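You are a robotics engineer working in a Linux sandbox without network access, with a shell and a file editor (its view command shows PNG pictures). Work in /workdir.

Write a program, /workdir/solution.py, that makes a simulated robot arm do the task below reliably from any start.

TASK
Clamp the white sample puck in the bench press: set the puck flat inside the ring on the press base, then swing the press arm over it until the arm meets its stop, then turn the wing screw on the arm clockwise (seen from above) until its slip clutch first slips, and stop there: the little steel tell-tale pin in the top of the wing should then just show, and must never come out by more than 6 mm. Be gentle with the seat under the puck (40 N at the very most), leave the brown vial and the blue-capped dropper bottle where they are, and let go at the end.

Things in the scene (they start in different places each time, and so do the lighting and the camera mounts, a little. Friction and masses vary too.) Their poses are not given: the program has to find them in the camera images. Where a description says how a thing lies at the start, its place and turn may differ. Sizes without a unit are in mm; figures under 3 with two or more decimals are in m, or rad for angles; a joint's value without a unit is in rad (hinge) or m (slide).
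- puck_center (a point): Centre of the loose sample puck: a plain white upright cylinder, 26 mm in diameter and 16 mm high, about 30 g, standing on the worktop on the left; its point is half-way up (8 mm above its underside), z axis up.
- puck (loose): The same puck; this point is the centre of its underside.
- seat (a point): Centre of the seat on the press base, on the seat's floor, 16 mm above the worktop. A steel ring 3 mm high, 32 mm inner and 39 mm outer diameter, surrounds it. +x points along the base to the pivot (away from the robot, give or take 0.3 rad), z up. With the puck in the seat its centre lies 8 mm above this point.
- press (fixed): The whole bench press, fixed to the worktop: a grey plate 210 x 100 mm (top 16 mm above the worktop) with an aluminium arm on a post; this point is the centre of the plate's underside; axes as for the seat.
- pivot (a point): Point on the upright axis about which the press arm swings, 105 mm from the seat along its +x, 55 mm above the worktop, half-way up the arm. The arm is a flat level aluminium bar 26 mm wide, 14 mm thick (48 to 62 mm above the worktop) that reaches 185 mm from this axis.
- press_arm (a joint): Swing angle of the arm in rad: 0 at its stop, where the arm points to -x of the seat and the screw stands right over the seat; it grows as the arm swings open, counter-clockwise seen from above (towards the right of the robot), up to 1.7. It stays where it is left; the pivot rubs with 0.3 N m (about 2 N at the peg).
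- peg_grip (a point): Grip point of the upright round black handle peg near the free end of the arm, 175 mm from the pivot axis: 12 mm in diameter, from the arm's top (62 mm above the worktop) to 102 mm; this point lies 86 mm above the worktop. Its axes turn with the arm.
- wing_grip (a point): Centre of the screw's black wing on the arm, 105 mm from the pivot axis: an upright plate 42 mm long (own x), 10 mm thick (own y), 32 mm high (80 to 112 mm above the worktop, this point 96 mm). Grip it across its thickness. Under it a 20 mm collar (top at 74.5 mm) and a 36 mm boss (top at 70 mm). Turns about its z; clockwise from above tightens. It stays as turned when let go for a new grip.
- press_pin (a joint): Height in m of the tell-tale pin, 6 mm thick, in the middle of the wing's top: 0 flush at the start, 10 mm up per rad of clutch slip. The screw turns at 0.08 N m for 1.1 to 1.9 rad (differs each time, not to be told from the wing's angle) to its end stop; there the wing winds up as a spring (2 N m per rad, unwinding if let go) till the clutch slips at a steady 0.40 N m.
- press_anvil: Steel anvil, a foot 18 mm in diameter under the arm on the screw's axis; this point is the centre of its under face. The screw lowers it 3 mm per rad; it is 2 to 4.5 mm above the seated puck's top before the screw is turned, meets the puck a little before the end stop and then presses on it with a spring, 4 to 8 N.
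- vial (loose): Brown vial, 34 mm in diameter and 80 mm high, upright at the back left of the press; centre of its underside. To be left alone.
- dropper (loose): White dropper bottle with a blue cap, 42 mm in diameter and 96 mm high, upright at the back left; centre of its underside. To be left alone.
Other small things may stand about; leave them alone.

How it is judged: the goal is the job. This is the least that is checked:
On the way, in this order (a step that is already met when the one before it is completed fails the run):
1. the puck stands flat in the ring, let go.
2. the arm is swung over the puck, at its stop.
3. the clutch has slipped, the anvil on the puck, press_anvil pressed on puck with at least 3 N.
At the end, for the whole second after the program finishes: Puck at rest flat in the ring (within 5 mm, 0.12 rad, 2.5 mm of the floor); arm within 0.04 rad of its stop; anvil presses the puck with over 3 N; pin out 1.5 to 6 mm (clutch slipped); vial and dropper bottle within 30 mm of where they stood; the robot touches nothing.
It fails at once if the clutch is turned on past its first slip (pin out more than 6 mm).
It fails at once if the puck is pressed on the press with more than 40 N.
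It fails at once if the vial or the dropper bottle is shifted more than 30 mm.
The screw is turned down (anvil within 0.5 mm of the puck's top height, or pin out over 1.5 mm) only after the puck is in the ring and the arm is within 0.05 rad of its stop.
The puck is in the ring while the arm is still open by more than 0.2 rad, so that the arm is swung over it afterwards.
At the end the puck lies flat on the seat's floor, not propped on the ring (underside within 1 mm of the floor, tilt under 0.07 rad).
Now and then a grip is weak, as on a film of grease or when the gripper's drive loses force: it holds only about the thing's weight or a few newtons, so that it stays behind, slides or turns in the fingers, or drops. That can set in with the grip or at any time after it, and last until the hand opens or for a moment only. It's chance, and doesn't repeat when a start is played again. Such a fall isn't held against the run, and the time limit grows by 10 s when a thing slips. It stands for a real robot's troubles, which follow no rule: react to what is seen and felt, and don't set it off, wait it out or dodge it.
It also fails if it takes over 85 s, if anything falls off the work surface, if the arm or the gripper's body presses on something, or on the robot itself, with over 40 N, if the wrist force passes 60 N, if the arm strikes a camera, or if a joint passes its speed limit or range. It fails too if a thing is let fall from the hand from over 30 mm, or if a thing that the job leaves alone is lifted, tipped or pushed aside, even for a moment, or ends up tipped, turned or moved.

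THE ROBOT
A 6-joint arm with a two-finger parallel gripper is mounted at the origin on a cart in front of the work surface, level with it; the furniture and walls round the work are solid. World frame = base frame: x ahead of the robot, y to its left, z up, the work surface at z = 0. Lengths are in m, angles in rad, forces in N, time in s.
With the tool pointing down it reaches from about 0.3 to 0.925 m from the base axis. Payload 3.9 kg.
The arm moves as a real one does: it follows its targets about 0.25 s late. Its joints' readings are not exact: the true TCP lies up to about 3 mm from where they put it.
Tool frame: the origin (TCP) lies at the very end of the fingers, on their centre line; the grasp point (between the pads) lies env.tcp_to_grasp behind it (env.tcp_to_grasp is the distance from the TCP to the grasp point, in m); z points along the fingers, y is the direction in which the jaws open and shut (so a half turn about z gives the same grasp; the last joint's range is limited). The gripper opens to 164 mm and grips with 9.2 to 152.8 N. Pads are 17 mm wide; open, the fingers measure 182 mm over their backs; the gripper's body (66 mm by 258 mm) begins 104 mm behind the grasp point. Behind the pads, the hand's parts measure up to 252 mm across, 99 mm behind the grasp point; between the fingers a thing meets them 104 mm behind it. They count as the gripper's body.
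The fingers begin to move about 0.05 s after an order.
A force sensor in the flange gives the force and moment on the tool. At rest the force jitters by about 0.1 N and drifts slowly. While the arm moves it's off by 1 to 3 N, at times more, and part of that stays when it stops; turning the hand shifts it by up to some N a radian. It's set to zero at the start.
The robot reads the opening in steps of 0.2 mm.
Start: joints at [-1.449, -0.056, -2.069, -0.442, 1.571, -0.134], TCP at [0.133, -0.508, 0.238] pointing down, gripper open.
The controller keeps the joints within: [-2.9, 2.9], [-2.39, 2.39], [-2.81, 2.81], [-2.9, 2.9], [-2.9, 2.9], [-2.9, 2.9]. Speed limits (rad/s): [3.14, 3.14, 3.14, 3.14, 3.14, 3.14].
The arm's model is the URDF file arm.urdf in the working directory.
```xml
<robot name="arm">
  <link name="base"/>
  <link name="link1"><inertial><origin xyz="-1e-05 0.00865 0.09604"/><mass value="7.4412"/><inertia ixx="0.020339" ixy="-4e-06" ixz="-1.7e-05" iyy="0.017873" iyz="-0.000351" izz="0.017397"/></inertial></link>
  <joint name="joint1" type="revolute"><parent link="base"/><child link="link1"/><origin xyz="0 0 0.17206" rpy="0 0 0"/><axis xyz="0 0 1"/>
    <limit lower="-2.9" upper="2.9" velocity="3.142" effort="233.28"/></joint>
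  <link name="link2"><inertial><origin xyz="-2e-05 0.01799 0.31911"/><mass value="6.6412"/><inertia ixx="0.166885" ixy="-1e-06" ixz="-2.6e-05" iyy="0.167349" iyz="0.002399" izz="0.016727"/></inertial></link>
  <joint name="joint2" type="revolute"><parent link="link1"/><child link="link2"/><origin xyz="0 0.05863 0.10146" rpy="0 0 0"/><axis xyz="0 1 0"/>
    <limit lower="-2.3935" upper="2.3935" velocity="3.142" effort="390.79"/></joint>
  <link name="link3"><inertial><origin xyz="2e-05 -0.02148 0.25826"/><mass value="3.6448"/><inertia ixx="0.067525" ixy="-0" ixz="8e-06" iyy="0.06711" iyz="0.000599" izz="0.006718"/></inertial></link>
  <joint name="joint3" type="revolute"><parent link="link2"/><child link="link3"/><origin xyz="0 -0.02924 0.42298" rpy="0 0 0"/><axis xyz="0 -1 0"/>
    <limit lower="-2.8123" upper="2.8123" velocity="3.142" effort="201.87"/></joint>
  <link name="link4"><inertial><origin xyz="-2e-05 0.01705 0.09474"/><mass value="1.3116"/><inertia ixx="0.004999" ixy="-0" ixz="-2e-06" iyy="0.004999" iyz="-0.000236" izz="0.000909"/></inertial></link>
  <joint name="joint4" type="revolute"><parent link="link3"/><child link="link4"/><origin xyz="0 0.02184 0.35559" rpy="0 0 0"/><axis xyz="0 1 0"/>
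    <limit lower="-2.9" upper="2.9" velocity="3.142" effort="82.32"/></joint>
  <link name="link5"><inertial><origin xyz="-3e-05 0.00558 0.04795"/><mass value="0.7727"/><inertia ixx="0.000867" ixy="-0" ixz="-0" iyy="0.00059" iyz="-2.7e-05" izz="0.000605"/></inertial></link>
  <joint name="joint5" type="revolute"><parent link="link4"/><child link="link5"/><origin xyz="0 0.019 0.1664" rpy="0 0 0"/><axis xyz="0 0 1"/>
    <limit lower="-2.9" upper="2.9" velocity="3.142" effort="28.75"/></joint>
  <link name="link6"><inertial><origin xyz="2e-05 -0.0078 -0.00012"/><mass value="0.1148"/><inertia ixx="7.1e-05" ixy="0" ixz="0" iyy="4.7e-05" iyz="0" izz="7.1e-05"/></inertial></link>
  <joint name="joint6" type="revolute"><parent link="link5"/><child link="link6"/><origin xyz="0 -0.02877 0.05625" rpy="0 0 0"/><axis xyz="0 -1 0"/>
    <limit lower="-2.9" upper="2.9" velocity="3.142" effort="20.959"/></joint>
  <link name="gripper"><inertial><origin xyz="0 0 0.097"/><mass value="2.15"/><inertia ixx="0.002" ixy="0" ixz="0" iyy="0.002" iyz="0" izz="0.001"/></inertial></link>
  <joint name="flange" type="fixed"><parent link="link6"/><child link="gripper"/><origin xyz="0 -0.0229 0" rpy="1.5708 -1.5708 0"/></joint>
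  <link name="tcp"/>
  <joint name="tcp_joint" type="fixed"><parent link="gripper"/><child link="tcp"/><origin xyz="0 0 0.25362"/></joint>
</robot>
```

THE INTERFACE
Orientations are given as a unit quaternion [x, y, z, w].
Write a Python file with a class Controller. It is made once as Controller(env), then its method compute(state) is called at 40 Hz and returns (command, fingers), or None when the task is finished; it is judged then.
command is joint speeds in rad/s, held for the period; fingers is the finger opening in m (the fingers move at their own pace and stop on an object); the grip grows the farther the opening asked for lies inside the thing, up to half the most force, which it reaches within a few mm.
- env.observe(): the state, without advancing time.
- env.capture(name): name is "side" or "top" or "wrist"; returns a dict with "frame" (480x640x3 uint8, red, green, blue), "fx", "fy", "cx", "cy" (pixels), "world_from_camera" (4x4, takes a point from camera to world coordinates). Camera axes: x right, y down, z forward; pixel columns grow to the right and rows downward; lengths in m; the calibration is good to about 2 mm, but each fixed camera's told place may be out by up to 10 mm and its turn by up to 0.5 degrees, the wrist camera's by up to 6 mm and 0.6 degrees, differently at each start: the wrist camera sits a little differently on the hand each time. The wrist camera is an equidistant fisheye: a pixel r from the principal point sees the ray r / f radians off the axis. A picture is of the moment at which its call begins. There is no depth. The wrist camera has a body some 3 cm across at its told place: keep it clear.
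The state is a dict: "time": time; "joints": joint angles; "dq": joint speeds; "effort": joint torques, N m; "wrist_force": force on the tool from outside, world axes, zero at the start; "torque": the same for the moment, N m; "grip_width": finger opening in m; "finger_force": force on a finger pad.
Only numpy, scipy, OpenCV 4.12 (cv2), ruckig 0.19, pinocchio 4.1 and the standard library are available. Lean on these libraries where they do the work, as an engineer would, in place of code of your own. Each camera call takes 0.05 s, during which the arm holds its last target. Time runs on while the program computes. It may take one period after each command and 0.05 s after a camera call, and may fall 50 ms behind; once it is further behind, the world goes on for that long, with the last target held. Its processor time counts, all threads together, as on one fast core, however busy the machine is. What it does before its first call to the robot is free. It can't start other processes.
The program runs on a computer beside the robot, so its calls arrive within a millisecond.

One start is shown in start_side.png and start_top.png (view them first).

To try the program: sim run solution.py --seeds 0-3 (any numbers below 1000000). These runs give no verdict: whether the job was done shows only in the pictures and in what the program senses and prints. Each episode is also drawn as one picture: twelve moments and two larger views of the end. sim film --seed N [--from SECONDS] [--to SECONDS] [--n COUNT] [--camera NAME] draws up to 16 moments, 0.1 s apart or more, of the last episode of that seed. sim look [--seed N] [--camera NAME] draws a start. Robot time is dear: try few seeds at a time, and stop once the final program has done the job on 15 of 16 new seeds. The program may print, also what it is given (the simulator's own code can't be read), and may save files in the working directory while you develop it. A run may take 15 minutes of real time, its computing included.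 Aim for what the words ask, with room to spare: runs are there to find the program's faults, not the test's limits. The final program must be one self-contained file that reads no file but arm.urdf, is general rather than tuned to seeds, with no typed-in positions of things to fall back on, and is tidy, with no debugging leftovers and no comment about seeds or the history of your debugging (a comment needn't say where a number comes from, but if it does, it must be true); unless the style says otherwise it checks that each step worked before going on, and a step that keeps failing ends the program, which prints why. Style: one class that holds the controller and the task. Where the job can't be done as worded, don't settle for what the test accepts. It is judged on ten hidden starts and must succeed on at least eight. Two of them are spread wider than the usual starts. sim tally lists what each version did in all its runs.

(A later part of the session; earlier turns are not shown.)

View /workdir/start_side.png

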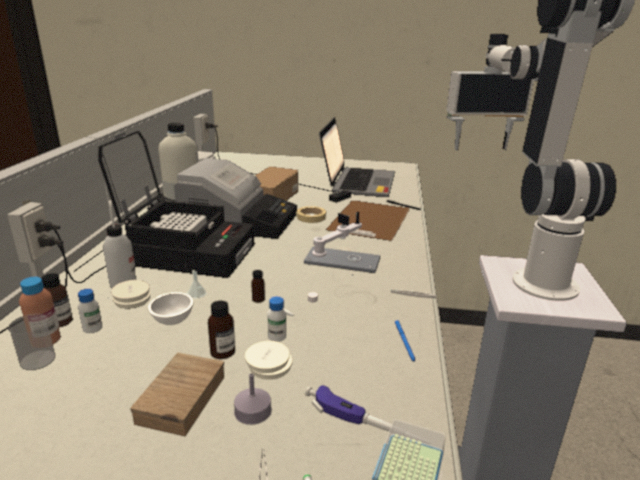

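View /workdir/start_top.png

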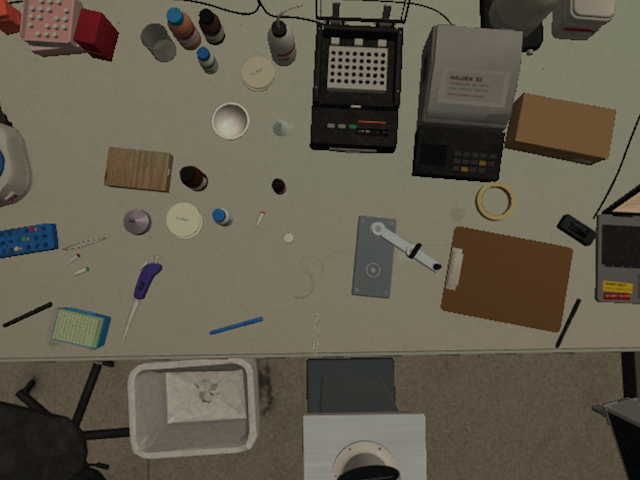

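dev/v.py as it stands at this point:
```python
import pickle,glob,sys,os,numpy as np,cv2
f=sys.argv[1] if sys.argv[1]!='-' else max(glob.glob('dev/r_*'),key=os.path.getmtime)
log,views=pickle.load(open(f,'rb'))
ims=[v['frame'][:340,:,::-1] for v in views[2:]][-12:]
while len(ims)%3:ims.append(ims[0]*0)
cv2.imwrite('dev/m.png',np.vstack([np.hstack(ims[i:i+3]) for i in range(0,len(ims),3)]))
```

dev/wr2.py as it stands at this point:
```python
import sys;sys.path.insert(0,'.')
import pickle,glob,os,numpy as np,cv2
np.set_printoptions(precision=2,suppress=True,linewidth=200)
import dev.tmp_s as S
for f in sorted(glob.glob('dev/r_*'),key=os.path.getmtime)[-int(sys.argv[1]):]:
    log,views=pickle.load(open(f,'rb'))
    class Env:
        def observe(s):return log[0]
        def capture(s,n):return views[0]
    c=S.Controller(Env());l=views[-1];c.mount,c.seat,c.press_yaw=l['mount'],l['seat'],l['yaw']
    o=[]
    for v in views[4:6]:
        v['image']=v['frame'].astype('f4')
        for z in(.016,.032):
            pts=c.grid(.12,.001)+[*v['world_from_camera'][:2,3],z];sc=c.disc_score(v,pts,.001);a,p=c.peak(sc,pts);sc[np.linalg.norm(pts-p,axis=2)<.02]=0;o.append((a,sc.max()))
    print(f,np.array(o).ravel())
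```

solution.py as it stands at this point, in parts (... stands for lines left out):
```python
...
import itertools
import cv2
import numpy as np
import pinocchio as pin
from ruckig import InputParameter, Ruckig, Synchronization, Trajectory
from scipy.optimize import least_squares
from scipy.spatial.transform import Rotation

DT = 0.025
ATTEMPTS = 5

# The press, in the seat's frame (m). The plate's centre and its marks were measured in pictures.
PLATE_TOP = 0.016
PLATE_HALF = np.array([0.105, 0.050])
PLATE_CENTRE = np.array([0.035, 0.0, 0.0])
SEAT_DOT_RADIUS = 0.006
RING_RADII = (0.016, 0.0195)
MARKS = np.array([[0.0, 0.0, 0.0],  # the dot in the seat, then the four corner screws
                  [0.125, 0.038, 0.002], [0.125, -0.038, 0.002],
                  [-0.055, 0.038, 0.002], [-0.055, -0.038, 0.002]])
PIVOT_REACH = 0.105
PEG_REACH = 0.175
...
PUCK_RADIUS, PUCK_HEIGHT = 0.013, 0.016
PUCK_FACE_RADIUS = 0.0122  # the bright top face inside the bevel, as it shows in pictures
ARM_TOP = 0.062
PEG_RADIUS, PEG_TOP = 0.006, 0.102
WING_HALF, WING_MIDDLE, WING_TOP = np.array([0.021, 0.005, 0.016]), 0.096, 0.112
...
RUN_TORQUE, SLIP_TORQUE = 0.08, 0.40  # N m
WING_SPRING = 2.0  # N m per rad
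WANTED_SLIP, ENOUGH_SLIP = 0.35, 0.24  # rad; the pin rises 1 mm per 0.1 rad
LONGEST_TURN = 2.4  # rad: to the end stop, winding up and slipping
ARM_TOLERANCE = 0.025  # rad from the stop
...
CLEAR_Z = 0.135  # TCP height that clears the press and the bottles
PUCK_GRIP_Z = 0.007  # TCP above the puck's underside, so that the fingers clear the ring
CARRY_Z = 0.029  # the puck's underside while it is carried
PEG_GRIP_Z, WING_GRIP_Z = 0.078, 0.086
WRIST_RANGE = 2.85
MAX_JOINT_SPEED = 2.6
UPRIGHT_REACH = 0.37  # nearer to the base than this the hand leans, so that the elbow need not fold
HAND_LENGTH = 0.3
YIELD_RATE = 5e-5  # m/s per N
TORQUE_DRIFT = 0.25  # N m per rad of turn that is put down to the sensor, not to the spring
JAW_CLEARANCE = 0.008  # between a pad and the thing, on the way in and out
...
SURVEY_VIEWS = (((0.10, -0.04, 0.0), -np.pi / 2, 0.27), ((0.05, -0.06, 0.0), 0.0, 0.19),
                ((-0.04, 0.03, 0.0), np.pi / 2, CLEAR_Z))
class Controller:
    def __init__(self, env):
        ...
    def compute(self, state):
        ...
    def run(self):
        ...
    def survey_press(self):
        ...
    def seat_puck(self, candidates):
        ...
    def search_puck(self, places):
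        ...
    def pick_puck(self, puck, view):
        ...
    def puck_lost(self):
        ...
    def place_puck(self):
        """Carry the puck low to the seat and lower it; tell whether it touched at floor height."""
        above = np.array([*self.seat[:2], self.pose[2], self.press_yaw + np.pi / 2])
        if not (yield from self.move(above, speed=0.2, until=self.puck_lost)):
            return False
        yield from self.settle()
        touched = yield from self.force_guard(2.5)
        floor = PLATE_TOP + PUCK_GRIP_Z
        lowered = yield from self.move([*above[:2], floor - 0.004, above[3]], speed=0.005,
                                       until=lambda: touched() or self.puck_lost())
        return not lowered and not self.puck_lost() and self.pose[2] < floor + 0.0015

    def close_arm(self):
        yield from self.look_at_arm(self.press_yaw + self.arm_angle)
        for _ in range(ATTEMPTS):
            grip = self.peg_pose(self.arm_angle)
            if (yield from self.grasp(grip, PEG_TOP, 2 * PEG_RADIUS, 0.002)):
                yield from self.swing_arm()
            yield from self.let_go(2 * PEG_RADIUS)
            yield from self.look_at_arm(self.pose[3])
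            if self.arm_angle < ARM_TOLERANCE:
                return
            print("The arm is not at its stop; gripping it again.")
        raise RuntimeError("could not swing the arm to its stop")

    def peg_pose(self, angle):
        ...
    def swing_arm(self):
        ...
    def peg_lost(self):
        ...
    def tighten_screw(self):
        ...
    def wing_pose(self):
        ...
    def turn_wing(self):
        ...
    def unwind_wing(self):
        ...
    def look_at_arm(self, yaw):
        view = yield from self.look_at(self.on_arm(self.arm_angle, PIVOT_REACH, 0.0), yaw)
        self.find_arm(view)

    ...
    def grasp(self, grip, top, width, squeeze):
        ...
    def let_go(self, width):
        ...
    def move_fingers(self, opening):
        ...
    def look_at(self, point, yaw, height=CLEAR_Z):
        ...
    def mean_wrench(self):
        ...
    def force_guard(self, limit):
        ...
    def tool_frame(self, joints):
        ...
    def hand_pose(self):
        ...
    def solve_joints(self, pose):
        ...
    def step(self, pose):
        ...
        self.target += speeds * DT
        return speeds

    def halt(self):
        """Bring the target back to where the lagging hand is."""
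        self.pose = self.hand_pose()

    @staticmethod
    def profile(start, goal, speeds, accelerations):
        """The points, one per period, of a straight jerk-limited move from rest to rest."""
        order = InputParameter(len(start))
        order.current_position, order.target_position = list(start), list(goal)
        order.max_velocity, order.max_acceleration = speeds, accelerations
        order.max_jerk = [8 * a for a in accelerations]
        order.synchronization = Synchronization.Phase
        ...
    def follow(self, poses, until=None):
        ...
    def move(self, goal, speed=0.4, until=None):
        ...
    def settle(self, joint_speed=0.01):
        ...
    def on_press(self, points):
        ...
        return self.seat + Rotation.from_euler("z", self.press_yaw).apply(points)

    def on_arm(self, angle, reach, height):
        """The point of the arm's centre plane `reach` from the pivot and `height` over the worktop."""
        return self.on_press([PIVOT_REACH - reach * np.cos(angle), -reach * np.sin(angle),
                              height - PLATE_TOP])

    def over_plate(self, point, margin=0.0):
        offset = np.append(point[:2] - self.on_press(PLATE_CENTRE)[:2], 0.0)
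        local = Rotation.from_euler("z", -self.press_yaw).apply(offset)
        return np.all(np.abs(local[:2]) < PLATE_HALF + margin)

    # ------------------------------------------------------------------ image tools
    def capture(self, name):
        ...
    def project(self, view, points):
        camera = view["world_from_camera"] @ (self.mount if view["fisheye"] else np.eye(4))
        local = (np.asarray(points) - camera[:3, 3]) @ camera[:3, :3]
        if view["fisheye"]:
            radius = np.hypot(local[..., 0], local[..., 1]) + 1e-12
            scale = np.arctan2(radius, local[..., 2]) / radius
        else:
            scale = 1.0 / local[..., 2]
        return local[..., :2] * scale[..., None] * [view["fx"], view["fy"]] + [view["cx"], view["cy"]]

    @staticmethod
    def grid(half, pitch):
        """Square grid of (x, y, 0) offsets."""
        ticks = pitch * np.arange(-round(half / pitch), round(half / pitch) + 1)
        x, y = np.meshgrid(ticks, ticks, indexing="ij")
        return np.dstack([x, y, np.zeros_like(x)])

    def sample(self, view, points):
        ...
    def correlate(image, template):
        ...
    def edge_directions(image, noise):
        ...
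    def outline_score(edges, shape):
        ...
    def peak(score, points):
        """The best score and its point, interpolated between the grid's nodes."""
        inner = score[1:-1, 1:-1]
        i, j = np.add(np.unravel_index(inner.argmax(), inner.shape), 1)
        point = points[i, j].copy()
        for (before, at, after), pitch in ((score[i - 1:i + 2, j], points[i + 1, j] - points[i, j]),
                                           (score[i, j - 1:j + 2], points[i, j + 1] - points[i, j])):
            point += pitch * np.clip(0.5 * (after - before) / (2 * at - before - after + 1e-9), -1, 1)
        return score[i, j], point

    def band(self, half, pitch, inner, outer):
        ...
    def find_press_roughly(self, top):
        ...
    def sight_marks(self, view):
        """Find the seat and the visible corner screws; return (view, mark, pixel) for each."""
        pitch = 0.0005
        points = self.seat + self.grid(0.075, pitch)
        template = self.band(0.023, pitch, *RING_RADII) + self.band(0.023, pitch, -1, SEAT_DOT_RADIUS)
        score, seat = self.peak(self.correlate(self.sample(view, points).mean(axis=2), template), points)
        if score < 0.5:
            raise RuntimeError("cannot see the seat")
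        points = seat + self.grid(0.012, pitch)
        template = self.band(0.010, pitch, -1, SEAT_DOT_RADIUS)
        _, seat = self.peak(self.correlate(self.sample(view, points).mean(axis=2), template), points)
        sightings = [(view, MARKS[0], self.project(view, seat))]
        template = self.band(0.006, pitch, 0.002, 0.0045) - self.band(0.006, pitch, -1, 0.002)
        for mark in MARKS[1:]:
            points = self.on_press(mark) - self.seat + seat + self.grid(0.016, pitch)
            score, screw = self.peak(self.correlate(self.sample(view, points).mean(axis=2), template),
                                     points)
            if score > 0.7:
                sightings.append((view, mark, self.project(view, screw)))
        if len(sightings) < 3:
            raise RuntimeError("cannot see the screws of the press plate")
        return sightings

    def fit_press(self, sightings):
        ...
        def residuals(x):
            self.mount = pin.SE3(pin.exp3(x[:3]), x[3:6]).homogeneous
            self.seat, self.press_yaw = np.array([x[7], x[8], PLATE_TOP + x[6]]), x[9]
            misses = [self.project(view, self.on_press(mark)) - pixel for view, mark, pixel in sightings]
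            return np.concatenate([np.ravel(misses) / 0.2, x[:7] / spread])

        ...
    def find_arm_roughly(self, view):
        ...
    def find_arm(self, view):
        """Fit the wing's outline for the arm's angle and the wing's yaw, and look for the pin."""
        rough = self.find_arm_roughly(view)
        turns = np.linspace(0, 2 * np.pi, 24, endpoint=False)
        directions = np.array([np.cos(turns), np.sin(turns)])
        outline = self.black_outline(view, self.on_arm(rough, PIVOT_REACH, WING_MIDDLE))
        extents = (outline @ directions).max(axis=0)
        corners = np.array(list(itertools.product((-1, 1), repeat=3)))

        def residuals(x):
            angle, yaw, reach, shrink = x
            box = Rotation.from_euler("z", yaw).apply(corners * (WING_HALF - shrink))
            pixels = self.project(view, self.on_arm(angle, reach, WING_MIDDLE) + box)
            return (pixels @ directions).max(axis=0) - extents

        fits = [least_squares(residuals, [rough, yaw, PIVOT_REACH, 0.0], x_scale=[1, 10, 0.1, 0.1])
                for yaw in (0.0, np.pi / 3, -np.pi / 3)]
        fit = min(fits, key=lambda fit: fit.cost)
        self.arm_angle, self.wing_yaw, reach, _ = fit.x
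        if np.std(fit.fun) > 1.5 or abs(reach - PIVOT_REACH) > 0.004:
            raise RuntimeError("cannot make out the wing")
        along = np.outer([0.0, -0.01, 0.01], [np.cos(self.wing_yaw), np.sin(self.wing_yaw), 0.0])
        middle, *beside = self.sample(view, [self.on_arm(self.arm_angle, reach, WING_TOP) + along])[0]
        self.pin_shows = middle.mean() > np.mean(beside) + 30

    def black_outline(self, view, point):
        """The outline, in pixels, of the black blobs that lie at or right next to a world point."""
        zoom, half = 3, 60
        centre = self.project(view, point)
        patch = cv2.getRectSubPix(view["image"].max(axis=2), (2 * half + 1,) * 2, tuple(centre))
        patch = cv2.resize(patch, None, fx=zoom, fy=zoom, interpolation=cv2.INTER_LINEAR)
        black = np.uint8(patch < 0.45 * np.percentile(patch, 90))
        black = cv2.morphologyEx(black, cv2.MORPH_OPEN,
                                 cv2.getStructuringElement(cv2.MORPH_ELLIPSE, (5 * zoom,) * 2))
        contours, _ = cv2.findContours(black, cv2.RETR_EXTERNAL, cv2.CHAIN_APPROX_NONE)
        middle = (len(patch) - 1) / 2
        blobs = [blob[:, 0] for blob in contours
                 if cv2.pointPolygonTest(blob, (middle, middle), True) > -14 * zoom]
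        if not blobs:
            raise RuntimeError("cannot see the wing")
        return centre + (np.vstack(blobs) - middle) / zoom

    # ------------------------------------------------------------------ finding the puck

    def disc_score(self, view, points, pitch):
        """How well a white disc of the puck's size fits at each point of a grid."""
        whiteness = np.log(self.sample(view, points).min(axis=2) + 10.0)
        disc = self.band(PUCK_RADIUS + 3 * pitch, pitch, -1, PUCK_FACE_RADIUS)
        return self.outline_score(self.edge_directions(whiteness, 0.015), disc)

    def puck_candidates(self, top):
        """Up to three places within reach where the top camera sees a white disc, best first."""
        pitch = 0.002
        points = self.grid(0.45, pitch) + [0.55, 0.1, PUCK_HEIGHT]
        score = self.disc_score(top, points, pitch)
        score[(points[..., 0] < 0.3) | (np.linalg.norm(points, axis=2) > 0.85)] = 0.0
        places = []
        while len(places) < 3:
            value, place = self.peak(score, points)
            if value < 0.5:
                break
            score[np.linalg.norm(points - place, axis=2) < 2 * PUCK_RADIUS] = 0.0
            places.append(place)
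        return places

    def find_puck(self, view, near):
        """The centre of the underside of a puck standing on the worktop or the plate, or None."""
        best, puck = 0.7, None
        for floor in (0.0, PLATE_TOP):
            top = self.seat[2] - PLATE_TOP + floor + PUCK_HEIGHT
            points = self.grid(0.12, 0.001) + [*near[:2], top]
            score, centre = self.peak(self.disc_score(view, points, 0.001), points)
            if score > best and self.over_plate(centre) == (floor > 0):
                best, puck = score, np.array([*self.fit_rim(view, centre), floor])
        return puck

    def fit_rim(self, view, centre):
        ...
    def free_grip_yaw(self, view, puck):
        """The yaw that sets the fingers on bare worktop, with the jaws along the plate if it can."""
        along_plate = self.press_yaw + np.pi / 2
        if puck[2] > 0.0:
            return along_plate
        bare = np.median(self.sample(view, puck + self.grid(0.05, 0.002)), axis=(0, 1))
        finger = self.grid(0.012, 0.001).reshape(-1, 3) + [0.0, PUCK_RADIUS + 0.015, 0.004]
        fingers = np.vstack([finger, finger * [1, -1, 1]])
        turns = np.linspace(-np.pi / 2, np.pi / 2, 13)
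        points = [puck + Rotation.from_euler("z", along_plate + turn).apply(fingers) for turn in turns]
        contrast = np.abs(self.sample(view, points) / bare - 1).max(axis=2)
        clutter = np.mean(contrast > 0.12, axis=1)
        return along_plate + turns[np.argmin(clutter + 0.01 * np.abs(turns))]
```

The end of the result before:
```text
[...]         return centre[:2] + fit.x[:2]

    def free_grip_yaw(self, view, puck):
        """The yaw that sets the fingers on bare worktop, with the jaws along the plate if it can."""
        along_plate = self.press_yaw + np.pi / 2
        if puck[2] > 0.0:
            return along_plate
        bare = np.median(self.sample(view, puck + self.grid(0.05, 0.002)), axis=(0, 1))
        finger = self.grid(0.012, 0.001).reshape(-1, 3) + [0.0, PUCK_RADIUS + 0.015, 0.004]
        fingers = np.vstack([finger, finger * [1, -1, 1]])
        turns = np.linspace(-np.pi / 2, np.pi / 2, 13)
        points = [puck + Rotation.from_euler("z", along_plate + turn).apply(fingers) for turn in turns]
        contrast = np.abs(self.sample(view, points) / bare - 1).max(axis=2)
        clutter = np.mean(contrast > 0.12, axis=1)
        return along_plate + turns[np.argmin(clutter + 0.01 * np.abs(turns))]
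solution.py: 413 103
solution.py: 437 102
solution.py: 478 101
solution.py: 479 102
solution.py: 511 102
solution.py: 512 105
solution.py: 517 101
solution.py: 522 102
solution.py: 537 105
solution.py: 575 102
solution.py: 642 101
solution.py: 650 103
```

```bash
cd /workdir; python3 - <<'E'
s=open('solution.py').read()
def R(a,b,n=1):
    global s
    assert s.count(a)==n,a
    s=s.replace(a,b)
R("def over_plate(self, point, margin=0.0)","def over_plate(self, point)");R("PLATE_HALF + margin","PLATE_HALF")
R("The point of the arm's centre plane `reach` from the pivot and `height` over the worktop.","The point of the arm that is `reach` from the pivot and `height` over the worktop.")
R('''        return local[..., :2] * scale[..., None] * [view["fx"], view["fy"]] + [view["cx"], view["cy"]]
''','''        rays = local[..., :2] * scale[..., None]
        return rays * [view["fx"], view["fy"]] + [view["cx"], view["cy"]]
''')
R('''        for (before, at, after), pitch in ((score[i - 1:i + 2, j], points[i + 1, j] - points[i, j]),
                                           (score[i, j - 1:j + 2], points[i, j + 1] - points[i, j])):
            point += pitch * np.clip(0.5 * (after - before) / (2 * at - before - after + 1e-9), -1, 1)
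''','''        for di, dj in ((1, 0), (0, 1)):
            before, after = score[i - di, j - dj], score[i + di, j + dj]
            shift = 0.5 * (after - before) / (2 * score[i, j] - before - after + 1e-9)
            point += np.clip(shift, -1, 1) * (points[i + di, j + dj] - points[i, j])
''')
i=s.index("    @staticmethod\n    def correlate");j=s.index("    @staticmethod\n    def edge_directions")
s=s[:i]+'''    def match(self, view, points, template):
        """The best normalised correlation of a grey template over a grid, and where it is."""
        grey = self.sample(view, points).mean(axis=2)
        score = cv2.matchTemplate(grey, np.float32(template), cv2.TM_CCOEFF_NORMED)
        return self.peak(np.pad(score, len(template) // 2), points)

'''+s[j:]
i=s.index("        points = self.seat + self.grid(0.075, pitch)");j=s.index("        if len(sightings) < 3")
s=s[:i]+'''        ring = self.band(0.023, pitch, *RING_RADII) + self.band(0.023, pitch, -1, SEAT_DOT_RADIUS)
        dot = self.band(0.010, pitch, -1, SEAT_DOT_RADIUS)
        screw = self.band(0.006, pitch, 0.002, 0.0045) - self.band(0.006, pitch, -1, 0.002)
        score, seat = self.match(view, self.seat + self.grid(0.075, pitch), ring)
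        if score < 0.5:
            raise RuntimeError("cannot see the seat")
        _, seat = self.match(view, seat + self.grid(0.012, pitch), dot)
        sightings = [(view, MARKS[0], self.project(view, seat))]
        for mark in MARKS[1:]:
            expected = self.on_press(mark) - self.seat + seat
            score, place = self.match(view, expected + self.grid(0.016, pitch), screw)
            if score > 0.7:
                sightings.append((view, mark, self.project(view, place)))
'''+s[j:]
R('''            misses = [self.project(view, self.on_press(mark)) - pixel for view, mark, pixel in sightings]
''','''            misses = [self.project(view, self.on_press(mark)) - pixel
                      for view, mark, pixel in sightings]
''')
R('''        middle, *beside = self.sample(view, [self.on_arm(self.arm_angle, reach, WING_TOP) + along])[0]
''','''        top = self.on_arm(self.arm_angle, reach, WING_TOP)
        middle, *beside = self.sample(view, [top + along])[0]
''')
R("The yaw that sets the fingers on bare worktop, with the jaws along the plate if it can.","The yaw that sets the fingers on bare worktop, if possible in line with the plate.")
R('''        points = [puck + Rotation.from_euler("z", along_plate + turn).apply(fingers) for turn in turns]
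''','''        points = [puck + Rotation.from_euler("z", yaw).apply(fingers) for yaw in along_plate + turns]
'''.replace("for yaw in along","\n                  for yaw in along").replace("(fingers) \n","(fingers)\n"))
R('''        view = yield from self.look_at(self.on_arm(self.arm_angle, PIVOT_REACH, 0.0), yaw)
''','''        """Measure arm and wing from above, with the hand at about this yaw."""
        wing = self.on_arm(self.arm_angle, PIVOT_REACH, 0.0)
        bearing = np.arctan2(wing[1], wing[0])
        view = yield from self.look_at(wing, np.clip(yaw, bearing - 2.2, bearing + 2.2))
''')
R('''        lowered = yield from self.move([*above[:2], floor - 0.004, above[3]], speed=0.005,
                                       until=lambda: touched() or self.puck_lost())
        return not lowered and''','''        met_nothing = yield from self.move([*above[:2], floor - 0.004, above[3]], speed=0.005,
                                           until=lambda: touched() or self.puck_lost())
        return not met_nothing and''')
open('solution.py','w').write(s)
E
awk 'length>100{print FILENAME": "FNR" "length}' solution.py
cat > dev/chk.py <<'E'
import sys;sys.path.insert(0,'.')
import pickle,glob,os,numpy as np,cv2
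np.set_printoptions(precision=2,suppress=True,linewidth=200)
import solution as S
rng=np.random.default_rng(0)
for k in range(5000):
    a=rng.normal(size=4);d=rng.normal(size=4)*rng.choice([0,1e-15,1e-9,1e-5,1e-3,.3],4)
    S.Controller.profile(a,a+d,[.4]*3+[1.8],[1.]*3+[5.])
for f in sorted(glob.glob('dev/r_*'),key=os.path.getmtime)[2:]:
    log,views=pickle.load(open(f,'rb'))
    class Env:
        def observe(s):return log[0]
        def capture(s,n):return views[1]
    c=S.Controller(Env())
    for v in views:v['image']=v['frame'].astype('f4')
    c.find_press_roughly(views[0]);si=[];M=c.match;sc=[]
    def m(*a):
        r=M(*a);sc.append(r[0]);return r
    c.match=m
    for v in views[1:4]:si+=c.sight_marks(v);e=c.fit_press(si)
    sc=np.array(sc).reshape(3,6);o=[]
    for v in views[5:-2]:
        ph=min(log,key=lambda l:abs(l['time']-v['t']+.03))['ph']
        if 'look_at_arm' not in ph:continue
        c.find_arm(v);top=c.on_arm(c.arm_angle,.105,.112);al=np.outer([0,-.008,.008,-.014,.014],[np.cos(c.wing_yaw),np.sin(c.wing_yaw),0])
        g=c.sample(v,[top+al])[0].max(1);p=np.percentile(cv2.getRectSubPix(v['image'].max(2),(121,121),tuple(c.project(v,top))),90);o.append(g[1:].max()/p)
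    print(f[-13:],'ring',sc[:,0].min().round(2),'screws',np.sort(sc[:,2:].ravel()),'wing/bright',np.array(o),'pin',g[0]-g[1:3].mean())
E
python3 dev/chk.py
```

```text
216616629.pkl ring 0.84 screws [0.3  0.84 0.85 0.87 0.87 0.88 0.89 0.9  0.92 0.92 0.92 0.93] wing/bright [0.36 0.3  0.3 ] pin 131.86816
216619635.pkl ring 0.92 screws [0.24 0.87 0.88 0.89 0.89 0.9  0.9  0.9  0.91 0.92 0.93 0.94] wing/bright [0.25 0.28 0.26] pin 175.08887
216622525.pkl ring 0.78 screws [0.27 0.78 0.81 0.82 0.83 0.84 0.85 0.85 0.86 0.86 0.86 0.91] wing/bright [0.14 0.15 0.13] pin 172.16504
216623365.pkl ring 0.83 screws [0.19 0.84 0.87 0.89 0.9  0.9  0.9  0.91 0.92 0.93 0.93 0.94] wing/bright [0.2  0.17 0.18] pin 173.78711
217255101.pkl ring 0.9 screws [0.66 0.87 0.88 0.88 0.9  0.9  0.91 0.92 0.93 0.93 0.94 0.94] wing/bright [0.32 0.3  0.31] pin 164.19629
217257677.pkl ring 0.75 screws [0.71 0.72 0.74 0.77 0.77 0.79 0.8  0.81 0.82 0.85 0.89 0.9 ] wing/bright [0.15 0.16 0.14] pin 166.66699
217259369.pkl ring 0.78 screws [0.38 0.82 0.85 0.86 0.87 0.87 0.88 0.89 0.89 0.91 0.92 0.92] wing/bright [0.35 0.33 0.31] pin 112.9292
217260302.pkl ring 0.86 screws [0.51 0.88 0.89 0.91 0.91 0.91 0.91 0.92 0.92 0.92 0.92 0.93] wing/bright [0.26 0.28 0.27] pin 164.8916
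217483457.pkl ring 0.8 screws [0.58 0.8  0.81 0.82 0.82 0.84 0.84 0.85 0.85 0.86 0.86 0.87] wing/bright [0.3 0.3 0.3] pin 156.6372
217610281.pkl ring 0.64 screws [0.18 0.67 0.73 0.74 0.74 0.76 0.76 0.79 0.79 0.79 0.8  0.81] wing/bright [0.34 0.32 0.31 0.31] pin 155.40723
```

```bash
cd /workdir; python3 - <<'E'
s=open('solution.py').read()
def R(a,b,n=1):
    global s
    assert s.count(a)==n,a
    s=s.replace(a,b)
R('''        black = np.uint8(patch < 0.45 * np.percentile(patch, 90))
''','''        core = patch[(half - 6) * zoom:(half + 7) * zoom, (half - 6) * zoom:(half + 7) * zoom]
        dark, bright = np.percentile(core, 30), np.percentile(patch, 90)
        black = np.uint8(patch < dark + 0.25 * (bright - dark))
''')
R('''of a grey template over a grid, and where it is."""
        grey = self.sample(view, points).mean(axis=2)
        score = cv2.matchTemplate(grey,''','''over a grid, and where it is.

        The red channel is used: in it, steel stands out best against the bluish plate.
        """
        red = self.sample(view, points)[..., 0]
        score = cv2.matchTemplate(red,''')
open('solution.py','w').write(s)
E
sed -i 's/range(5000)/range(5)/; s/o.append(g\[1:\].max()\/p)/o+=[c.arm_angle*10,c.wing_yaw%np.pi]/' dev/chk.py; python3 dev/chk.py; python3 dev/v.py dev/r_217610281.pkl;  python3 - <<'E'
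import pickle,cv2,numpy as np
a=cv2.imread('/workdir/dev/m.png');V=pickle.load(open('/workdir/dev/r_217610281.pkl','rb'))[1]
cv2.imwrite('/workdir/dev/m.png',np.vstack([np.hstack([v['frame'][:340,:,::-1] for v in V[1:4]]),a[:1020]]))
E
```

View /workdir/dev/m.png

```text
216616629.pkl ring 0.86 screws [0.31 0.87 0.87 0.87 0.89 0.91 0.92 0.92 0.92 0.93 0.94 0.94] wing/bright [11.24  0.02 -0.04  2.03 -0.04  0.14] pin 131.9375
216619635.pkl ring 0.92 screws [0.3  0.87 0.9  0.9  0.91 0.91 0.91 0.92 0.92 0.94 0.94 0.95] wing/bright [13.5   1.21 -0.06  3.   -0.07  1.12] pin 175.19629
216622525.pkl ring 0.81 screws [0.26 0.77 0.81 0.83 0.83 0.86 0.86 0.86 0.86 0.86 0.9  0.93] wing/bright [13.28  3.1   0.01  1.78  0.04  0.31] pin 172.01465
216623365.pkl ring 0.83 screws [0.19 0.87 0.9  0.91 0.91 0.92 0.92 0.92 0.93 0.94 0.94 0.95] wing/bright [12.07  0.31 -0.03  2.24 -0.    0.15] pin 173.71338
217255101.pkl ring 0.89 screws [0.6  0.86 0.87 0.88 0.89 0.9  0.91 0.93 0.93 0.94 0.94 0.94] wing/bright [10.35  0.13 -0.03  2.24 -0.02  0.37] pin 164.27197
217257677.pkl ring 0.82 screws [0.72 0.79 0.82 0.83 0.85 0.86 0.87 0.88 0.9  0.91 0.93 0.93] wing/bright [10.04  2.53 -0.01  1.53 -0.02  2.59] pin 166.66699
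217259369.pkl ring 0.84 screws [0.36 0.89 0.9  0.91 0.91 0.91 0.92 0.92 0.93 0.93 0.94 0.95] wing/bright [10.35  2.69 -0.05  1.65 -0.04  0.19] pin 112.88623
217260302.pkl ring 0.86 screws [0.48 0.89 0.9  0.91 0.91 0.92 0.93 0.93 0.93 0.93 0.93 0.94] wing/bright [10.75  2.06 -0.01  0.98 -0.07  2.03] pin 164.87793
217483457.pkl ring 0.87 screws [0.62 0.84 0.85 0.87 0.88 0.89 0.89 0.9  0.9  0.9  0.9  0.9 ] wing/bright [10.37  0.65 -0.02  2.74 -0.11  0.84] pin 156.93945
217610281.pkl ring 0.72 screws [0.17 0.79 0.84 0.84 0.85 0.85 0.86 0.86 0.88 0.88 0.89 0.89] wing/bright [12.41  2.98 -0.03  1.74 -0.03  3.1   0.02  2.93] pin 155.32812
```

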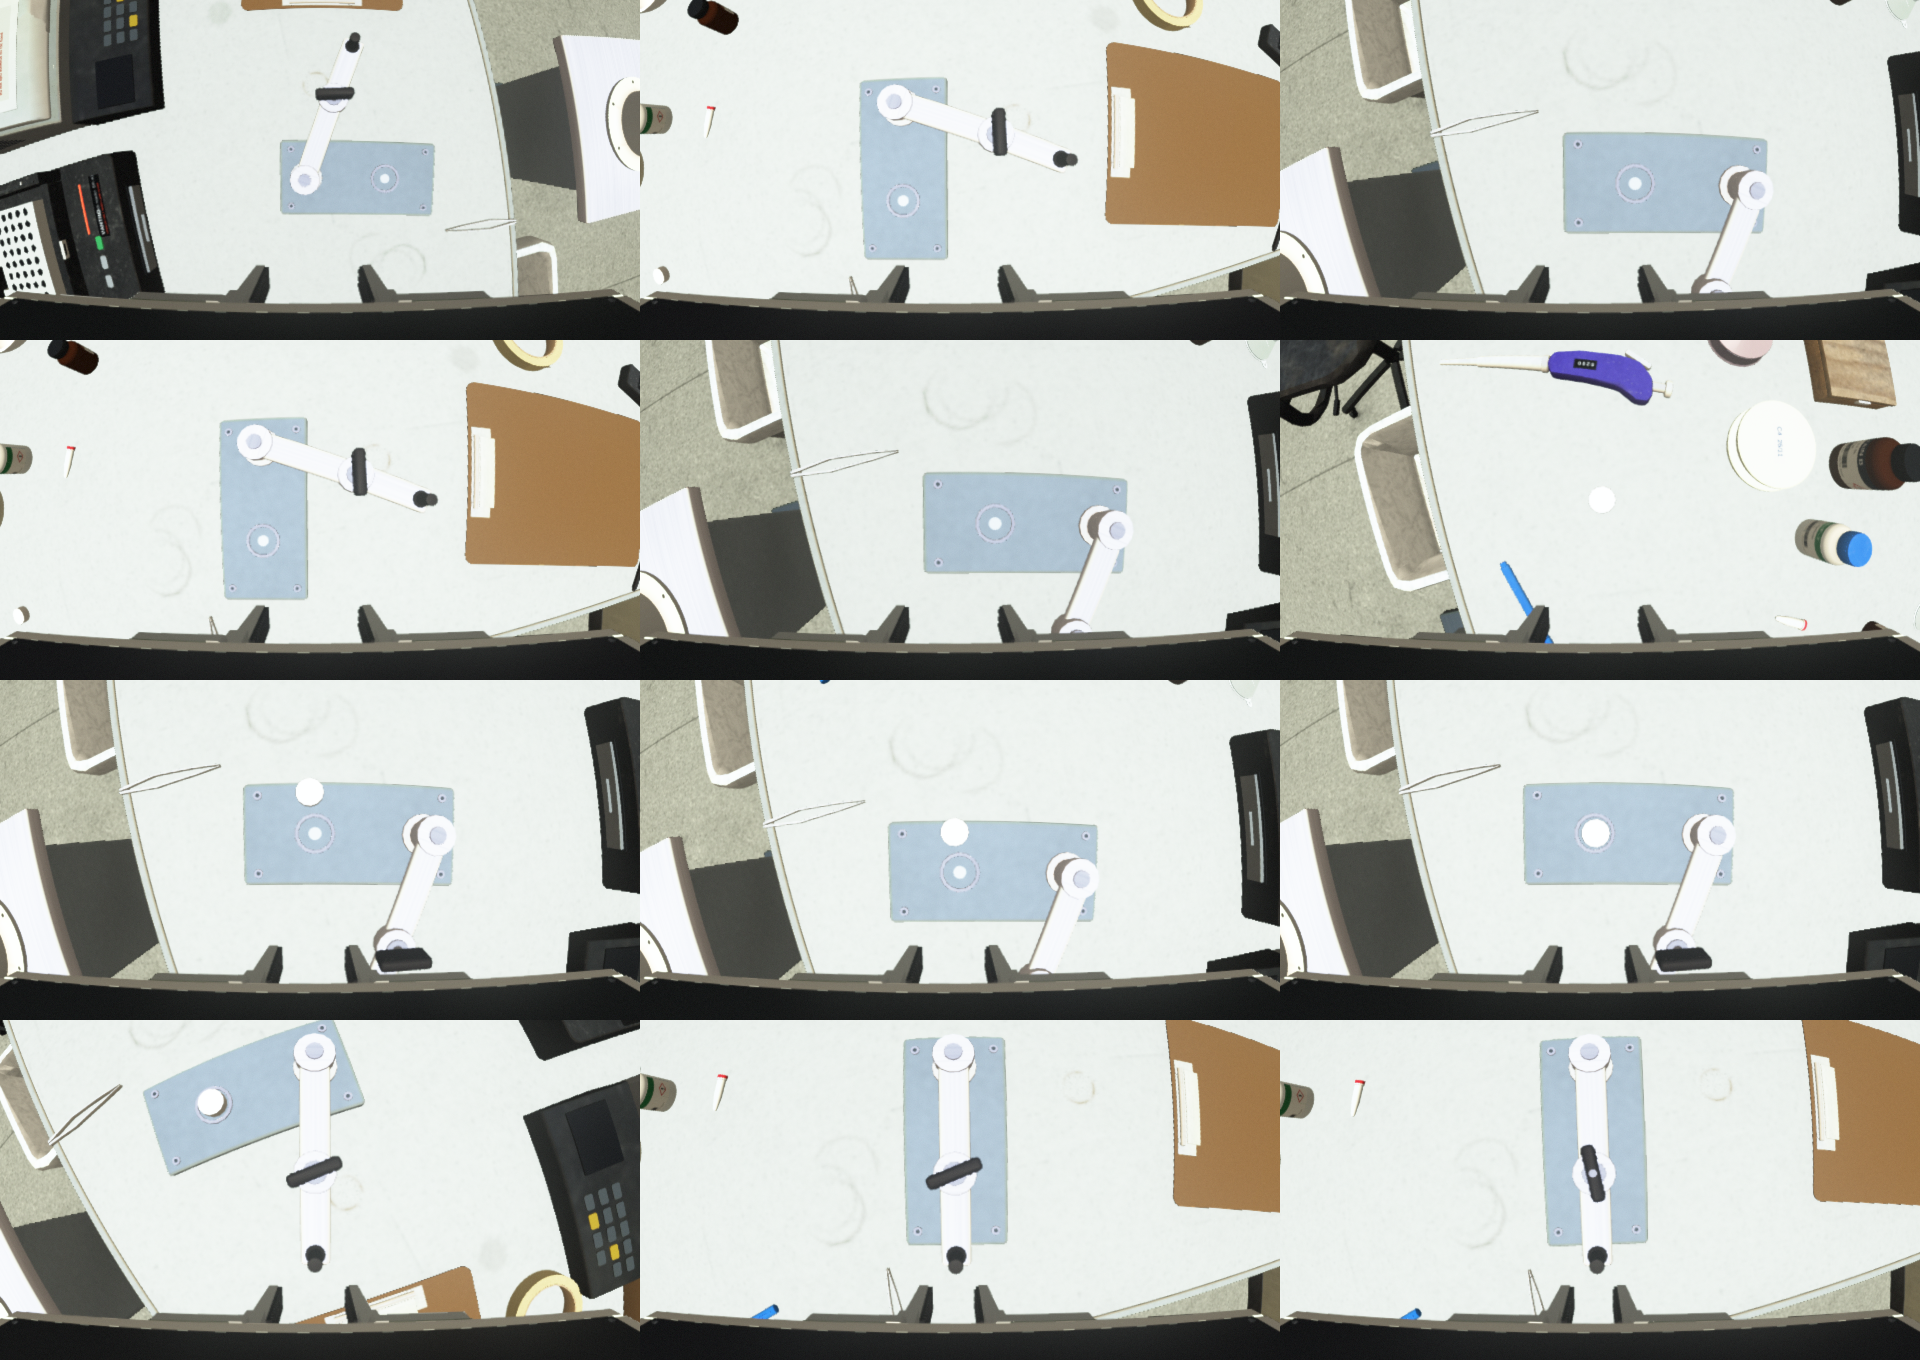

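```bash
cd /workdir; for s in $(seq 0 79); do p=$(sim look --seed $s --camera wrist | awk '{print $2}'); mv $p dev/lookw_$s.png; done
python3 - <<'E'
import cv2,numpy as np
r=sorted([(float(np.median(cv2.imread(f'dev/lookw_{s}.png')[105:135,130:175].min(2))),s) for s in range(80)])[::-1];print(r[:16],r[-3:])
E
for n in 0.015 0.008 0.004; do sed "s/whiteness, 0.015/whiteness, $n/" solution.py > dev/tmp_s.py; sed 's/import solution as S/import dev.tmp_s as S/' dev/wr.py > dev/wr2.py; echo $n; python3 dev/wr2.py 6; done
```

```text
[(241.0, 62), (241.0, 39), (241.0, 6), (240.0, 66), (240.0, 64), (240.0, 60), (240.0, 40), (240.0, 24), (240.0, 21), (240.0, 15), (240.0, 7), (240.0, 4), (239.0, 69), (239.0, 59), (239.0, 57), (239.0, 51)] [(217.0, 10), (217.0, 1), (211.0, 23)]
0.015
dev/r_217255101.pkl [0.89 0.5  0.88 0.5  0.94 0.58 0.97 0.58]
dev/r_217257677.pkl [0.94 0.42 0.9  0.42 0.96 0.64 0.97 0.59]
dev/r_217259369.pkl [0.94 0.51 0.92 0.42 0.97 0.43 0.98 0.44]
dev/r_217260302.pkl [0.77 0.32 0.73 0.31 0.95 0.43 0.97 0.5 ]
dev/r_217483457.pkl [0.94 0.46 0.93 0.43 0.94 0.63 0.96 0.62]
dev/r_217610281.pkl [0.74 0.49 0.71 0.46 0.86 0.43 0.89 0.44]
0.008
dev/r_217255101.pkl [0.95 0.51 0.94 0.54 0.98 0.6  0.98 0.6 ]
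dev/r_217257677.pkl [0.97 0.47 0.95 0.46 0.98 0.66 0.99 0.62]
dev/r_217259369.pkl [0.97 0.55 0.96 0.46 0.99 0.45 0.99 0.48]
dev/r_217260302.pkl [0.9  0.35 0.87 0.34 0.98 0.44 0.98 0.51]
dev/r_217483457.pkl [0.97 0.52 0.97 0.47 0.97 0.65 0.98 0.65]
dev/r_217610281.pkl [0.89 0.53 0.86 0.47 0.93 0.47 0.95 0.48]
0.004
dev/r_217255101.pkl [0.98 0.57 0.97 0.62 0.99 0.61 0.99 0.62]
dev/r_217257677.pkl [0.99 0.49 0.97 0.48 0.99 0.71 0.99 0.7 ]
dev/r_217259369.pkl [0.99 0.57 0.98 0.49 0.99 0.55 0.99 0.57]
dev/r_217260302.pkl [0.96 0.43 0.94 0.41 0.99 0.45 0.99 0.53]
dev/r_217483457.pkl [0.99 0.58 0.98 0.53 0.99 0.67 0.99 0.66]
dev/r_217610281.pkl [0.96 0.59 0.94 0.49 0.97 0.5  0.97 0.52]
```

```bash
cd /workdir; python3 - <<'E'
s=open('solution.py').read()
def R(a,b,n=1):
    global s
    assert s.count(a)==n,a
    s=s.replace(a,b)
R("def disc_score(self, view, points, pitch):","def disc_score(self, view, points, pitch, noise):")
R("whiteness, 0.015)","whiteness, noise)")
R("self.disc_score(top, points, pitch)","self.disc_score(top, points, pitch, noise=0.015)")
R("self.disc_score(view, points, 0.001)","self.disc_score(view, points, 0.001, noise=0.004)")
R("best, puck = 0.7, None","best, puck = 0.8, None")
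open('solution.py','w').write(s)
E
sim run solution.py --seeds 100-107
```

```text
seed 100: ran (49.08 s, 0.15 s of it while the program computed)
  peaks (forces smoothed over 0.04 s; joint_speed as a share of its limit): {'wrist_N': 15.31, 'joint_speed': 0.62}
  printed:
    Done: the puck is clamped, the arm -0.003 rad from its stop, the clutch slipped by 0.34 rad and the pin shows.
seed 101: ran (48.7 s, 0.3 s of it while the program computed)
  peaks (forces smoothed over 0.04 s; joint_speed as a share of its limit): {'wrist_N': 15.3, 'joint_speed': 0.64}
  printed:
    Done: the puck is clamped, the arm -0.007 rad from its stop, the clutch slipped by 0.34 rad and the pin shows.
seed 102: ran (50.3 s, 0.15 s of it while the program computed)
  peaks (forces smoothed over 0.04 s; joint_speed as a share of its limit): {'wrist_N': 11.88, 'joint_speed': 0.68}
  printed:
    Done: the puck is clamped, the arm -0.006 rad from its stop, the clutch slipped by 0.34 rad and the pin shows.
seed 103: ran (49.16 s, 0.16 s of it while the program computed)
  peaks (forces smoothed over 0.04 s; joint_speed as a share of its limit): {'wrist_N': 11.16, 'joint_speed': 0.7}
  printed:
    Done: the puck is clamped, the arm -0.001 rad from its stop, the clutch slipped by 0.34 rad and the pin shows.
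seed 104: ran (48.88 s, 0.15 s of it while the program computed)
  peaks (forces smoothed over 0.04 s; joint_speed as a share of its limit): {'wrist_N': 14.95, 'joint_speed': 0.64}
  printed:
    Done: the puck is clamped, the arm -0.005 rad from its stop, the clutch slipped by 0.34 rad and the pin shows.
seed 105: ran (48.51 s, 0.23 s of it while the program computed)
  peaks (forces smoothed over 0.04 s; joint_speed as a share of its limit): {'wrist_N': 14.88, 'joint_speed': 0.64}
  printed:
    Done: the puck is clamped, the arm -0.005 rad from its stop, the clutch slipped by 0.34 rad and the pin shows.
seed 106: ran (56.18 s, 0.25 s of it while the program computed)
  peaks (forces smoothed over 0.04 s; joint_speed as a share of its limit): {'wrist_N': 8.5, 'joint_speed': 0.66}
  printed:
    The puck is not surely seated; gripping it again.
    Done: the puck is clamped, the arm -0.008 rad from its stop, the clutch slipped by 0.34 rad and the pin shows.
seed 107: ran (49.0 s, 0.25 s of it while the program computed)
  peaks (forces smoothed over 0.04 s; joint_speed as a share of its limit): {'wrist_N': 8.55, 'joint_speed': 0.65}
  printed:
    Done: the puck is clamped, the arm -0.007 rad from its stop, the clutch slipped by 0.34 rad and the pin shows.
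seed 100 drawn, picture: /workdir/pics/film_22_100.png
seed 101 drawn, picture: /workdir/pics/film_22_101.png
seed 102 drawn, picture: /workdir/pics/film_22_102.png
seed 103 drawn, picture: /workdir/pics/film_22_103.png
seed 104 drawn, picture: /workdir/pics/film_22_104.png
seed 105 drawn, picture: /workdir/pics/film_22_105.png
seed 106 drawn, picture: /workdir/pics/film_22_106.png
seed 107 drawn, picture: /workdir/pics/film_22_107.png
8 run
```

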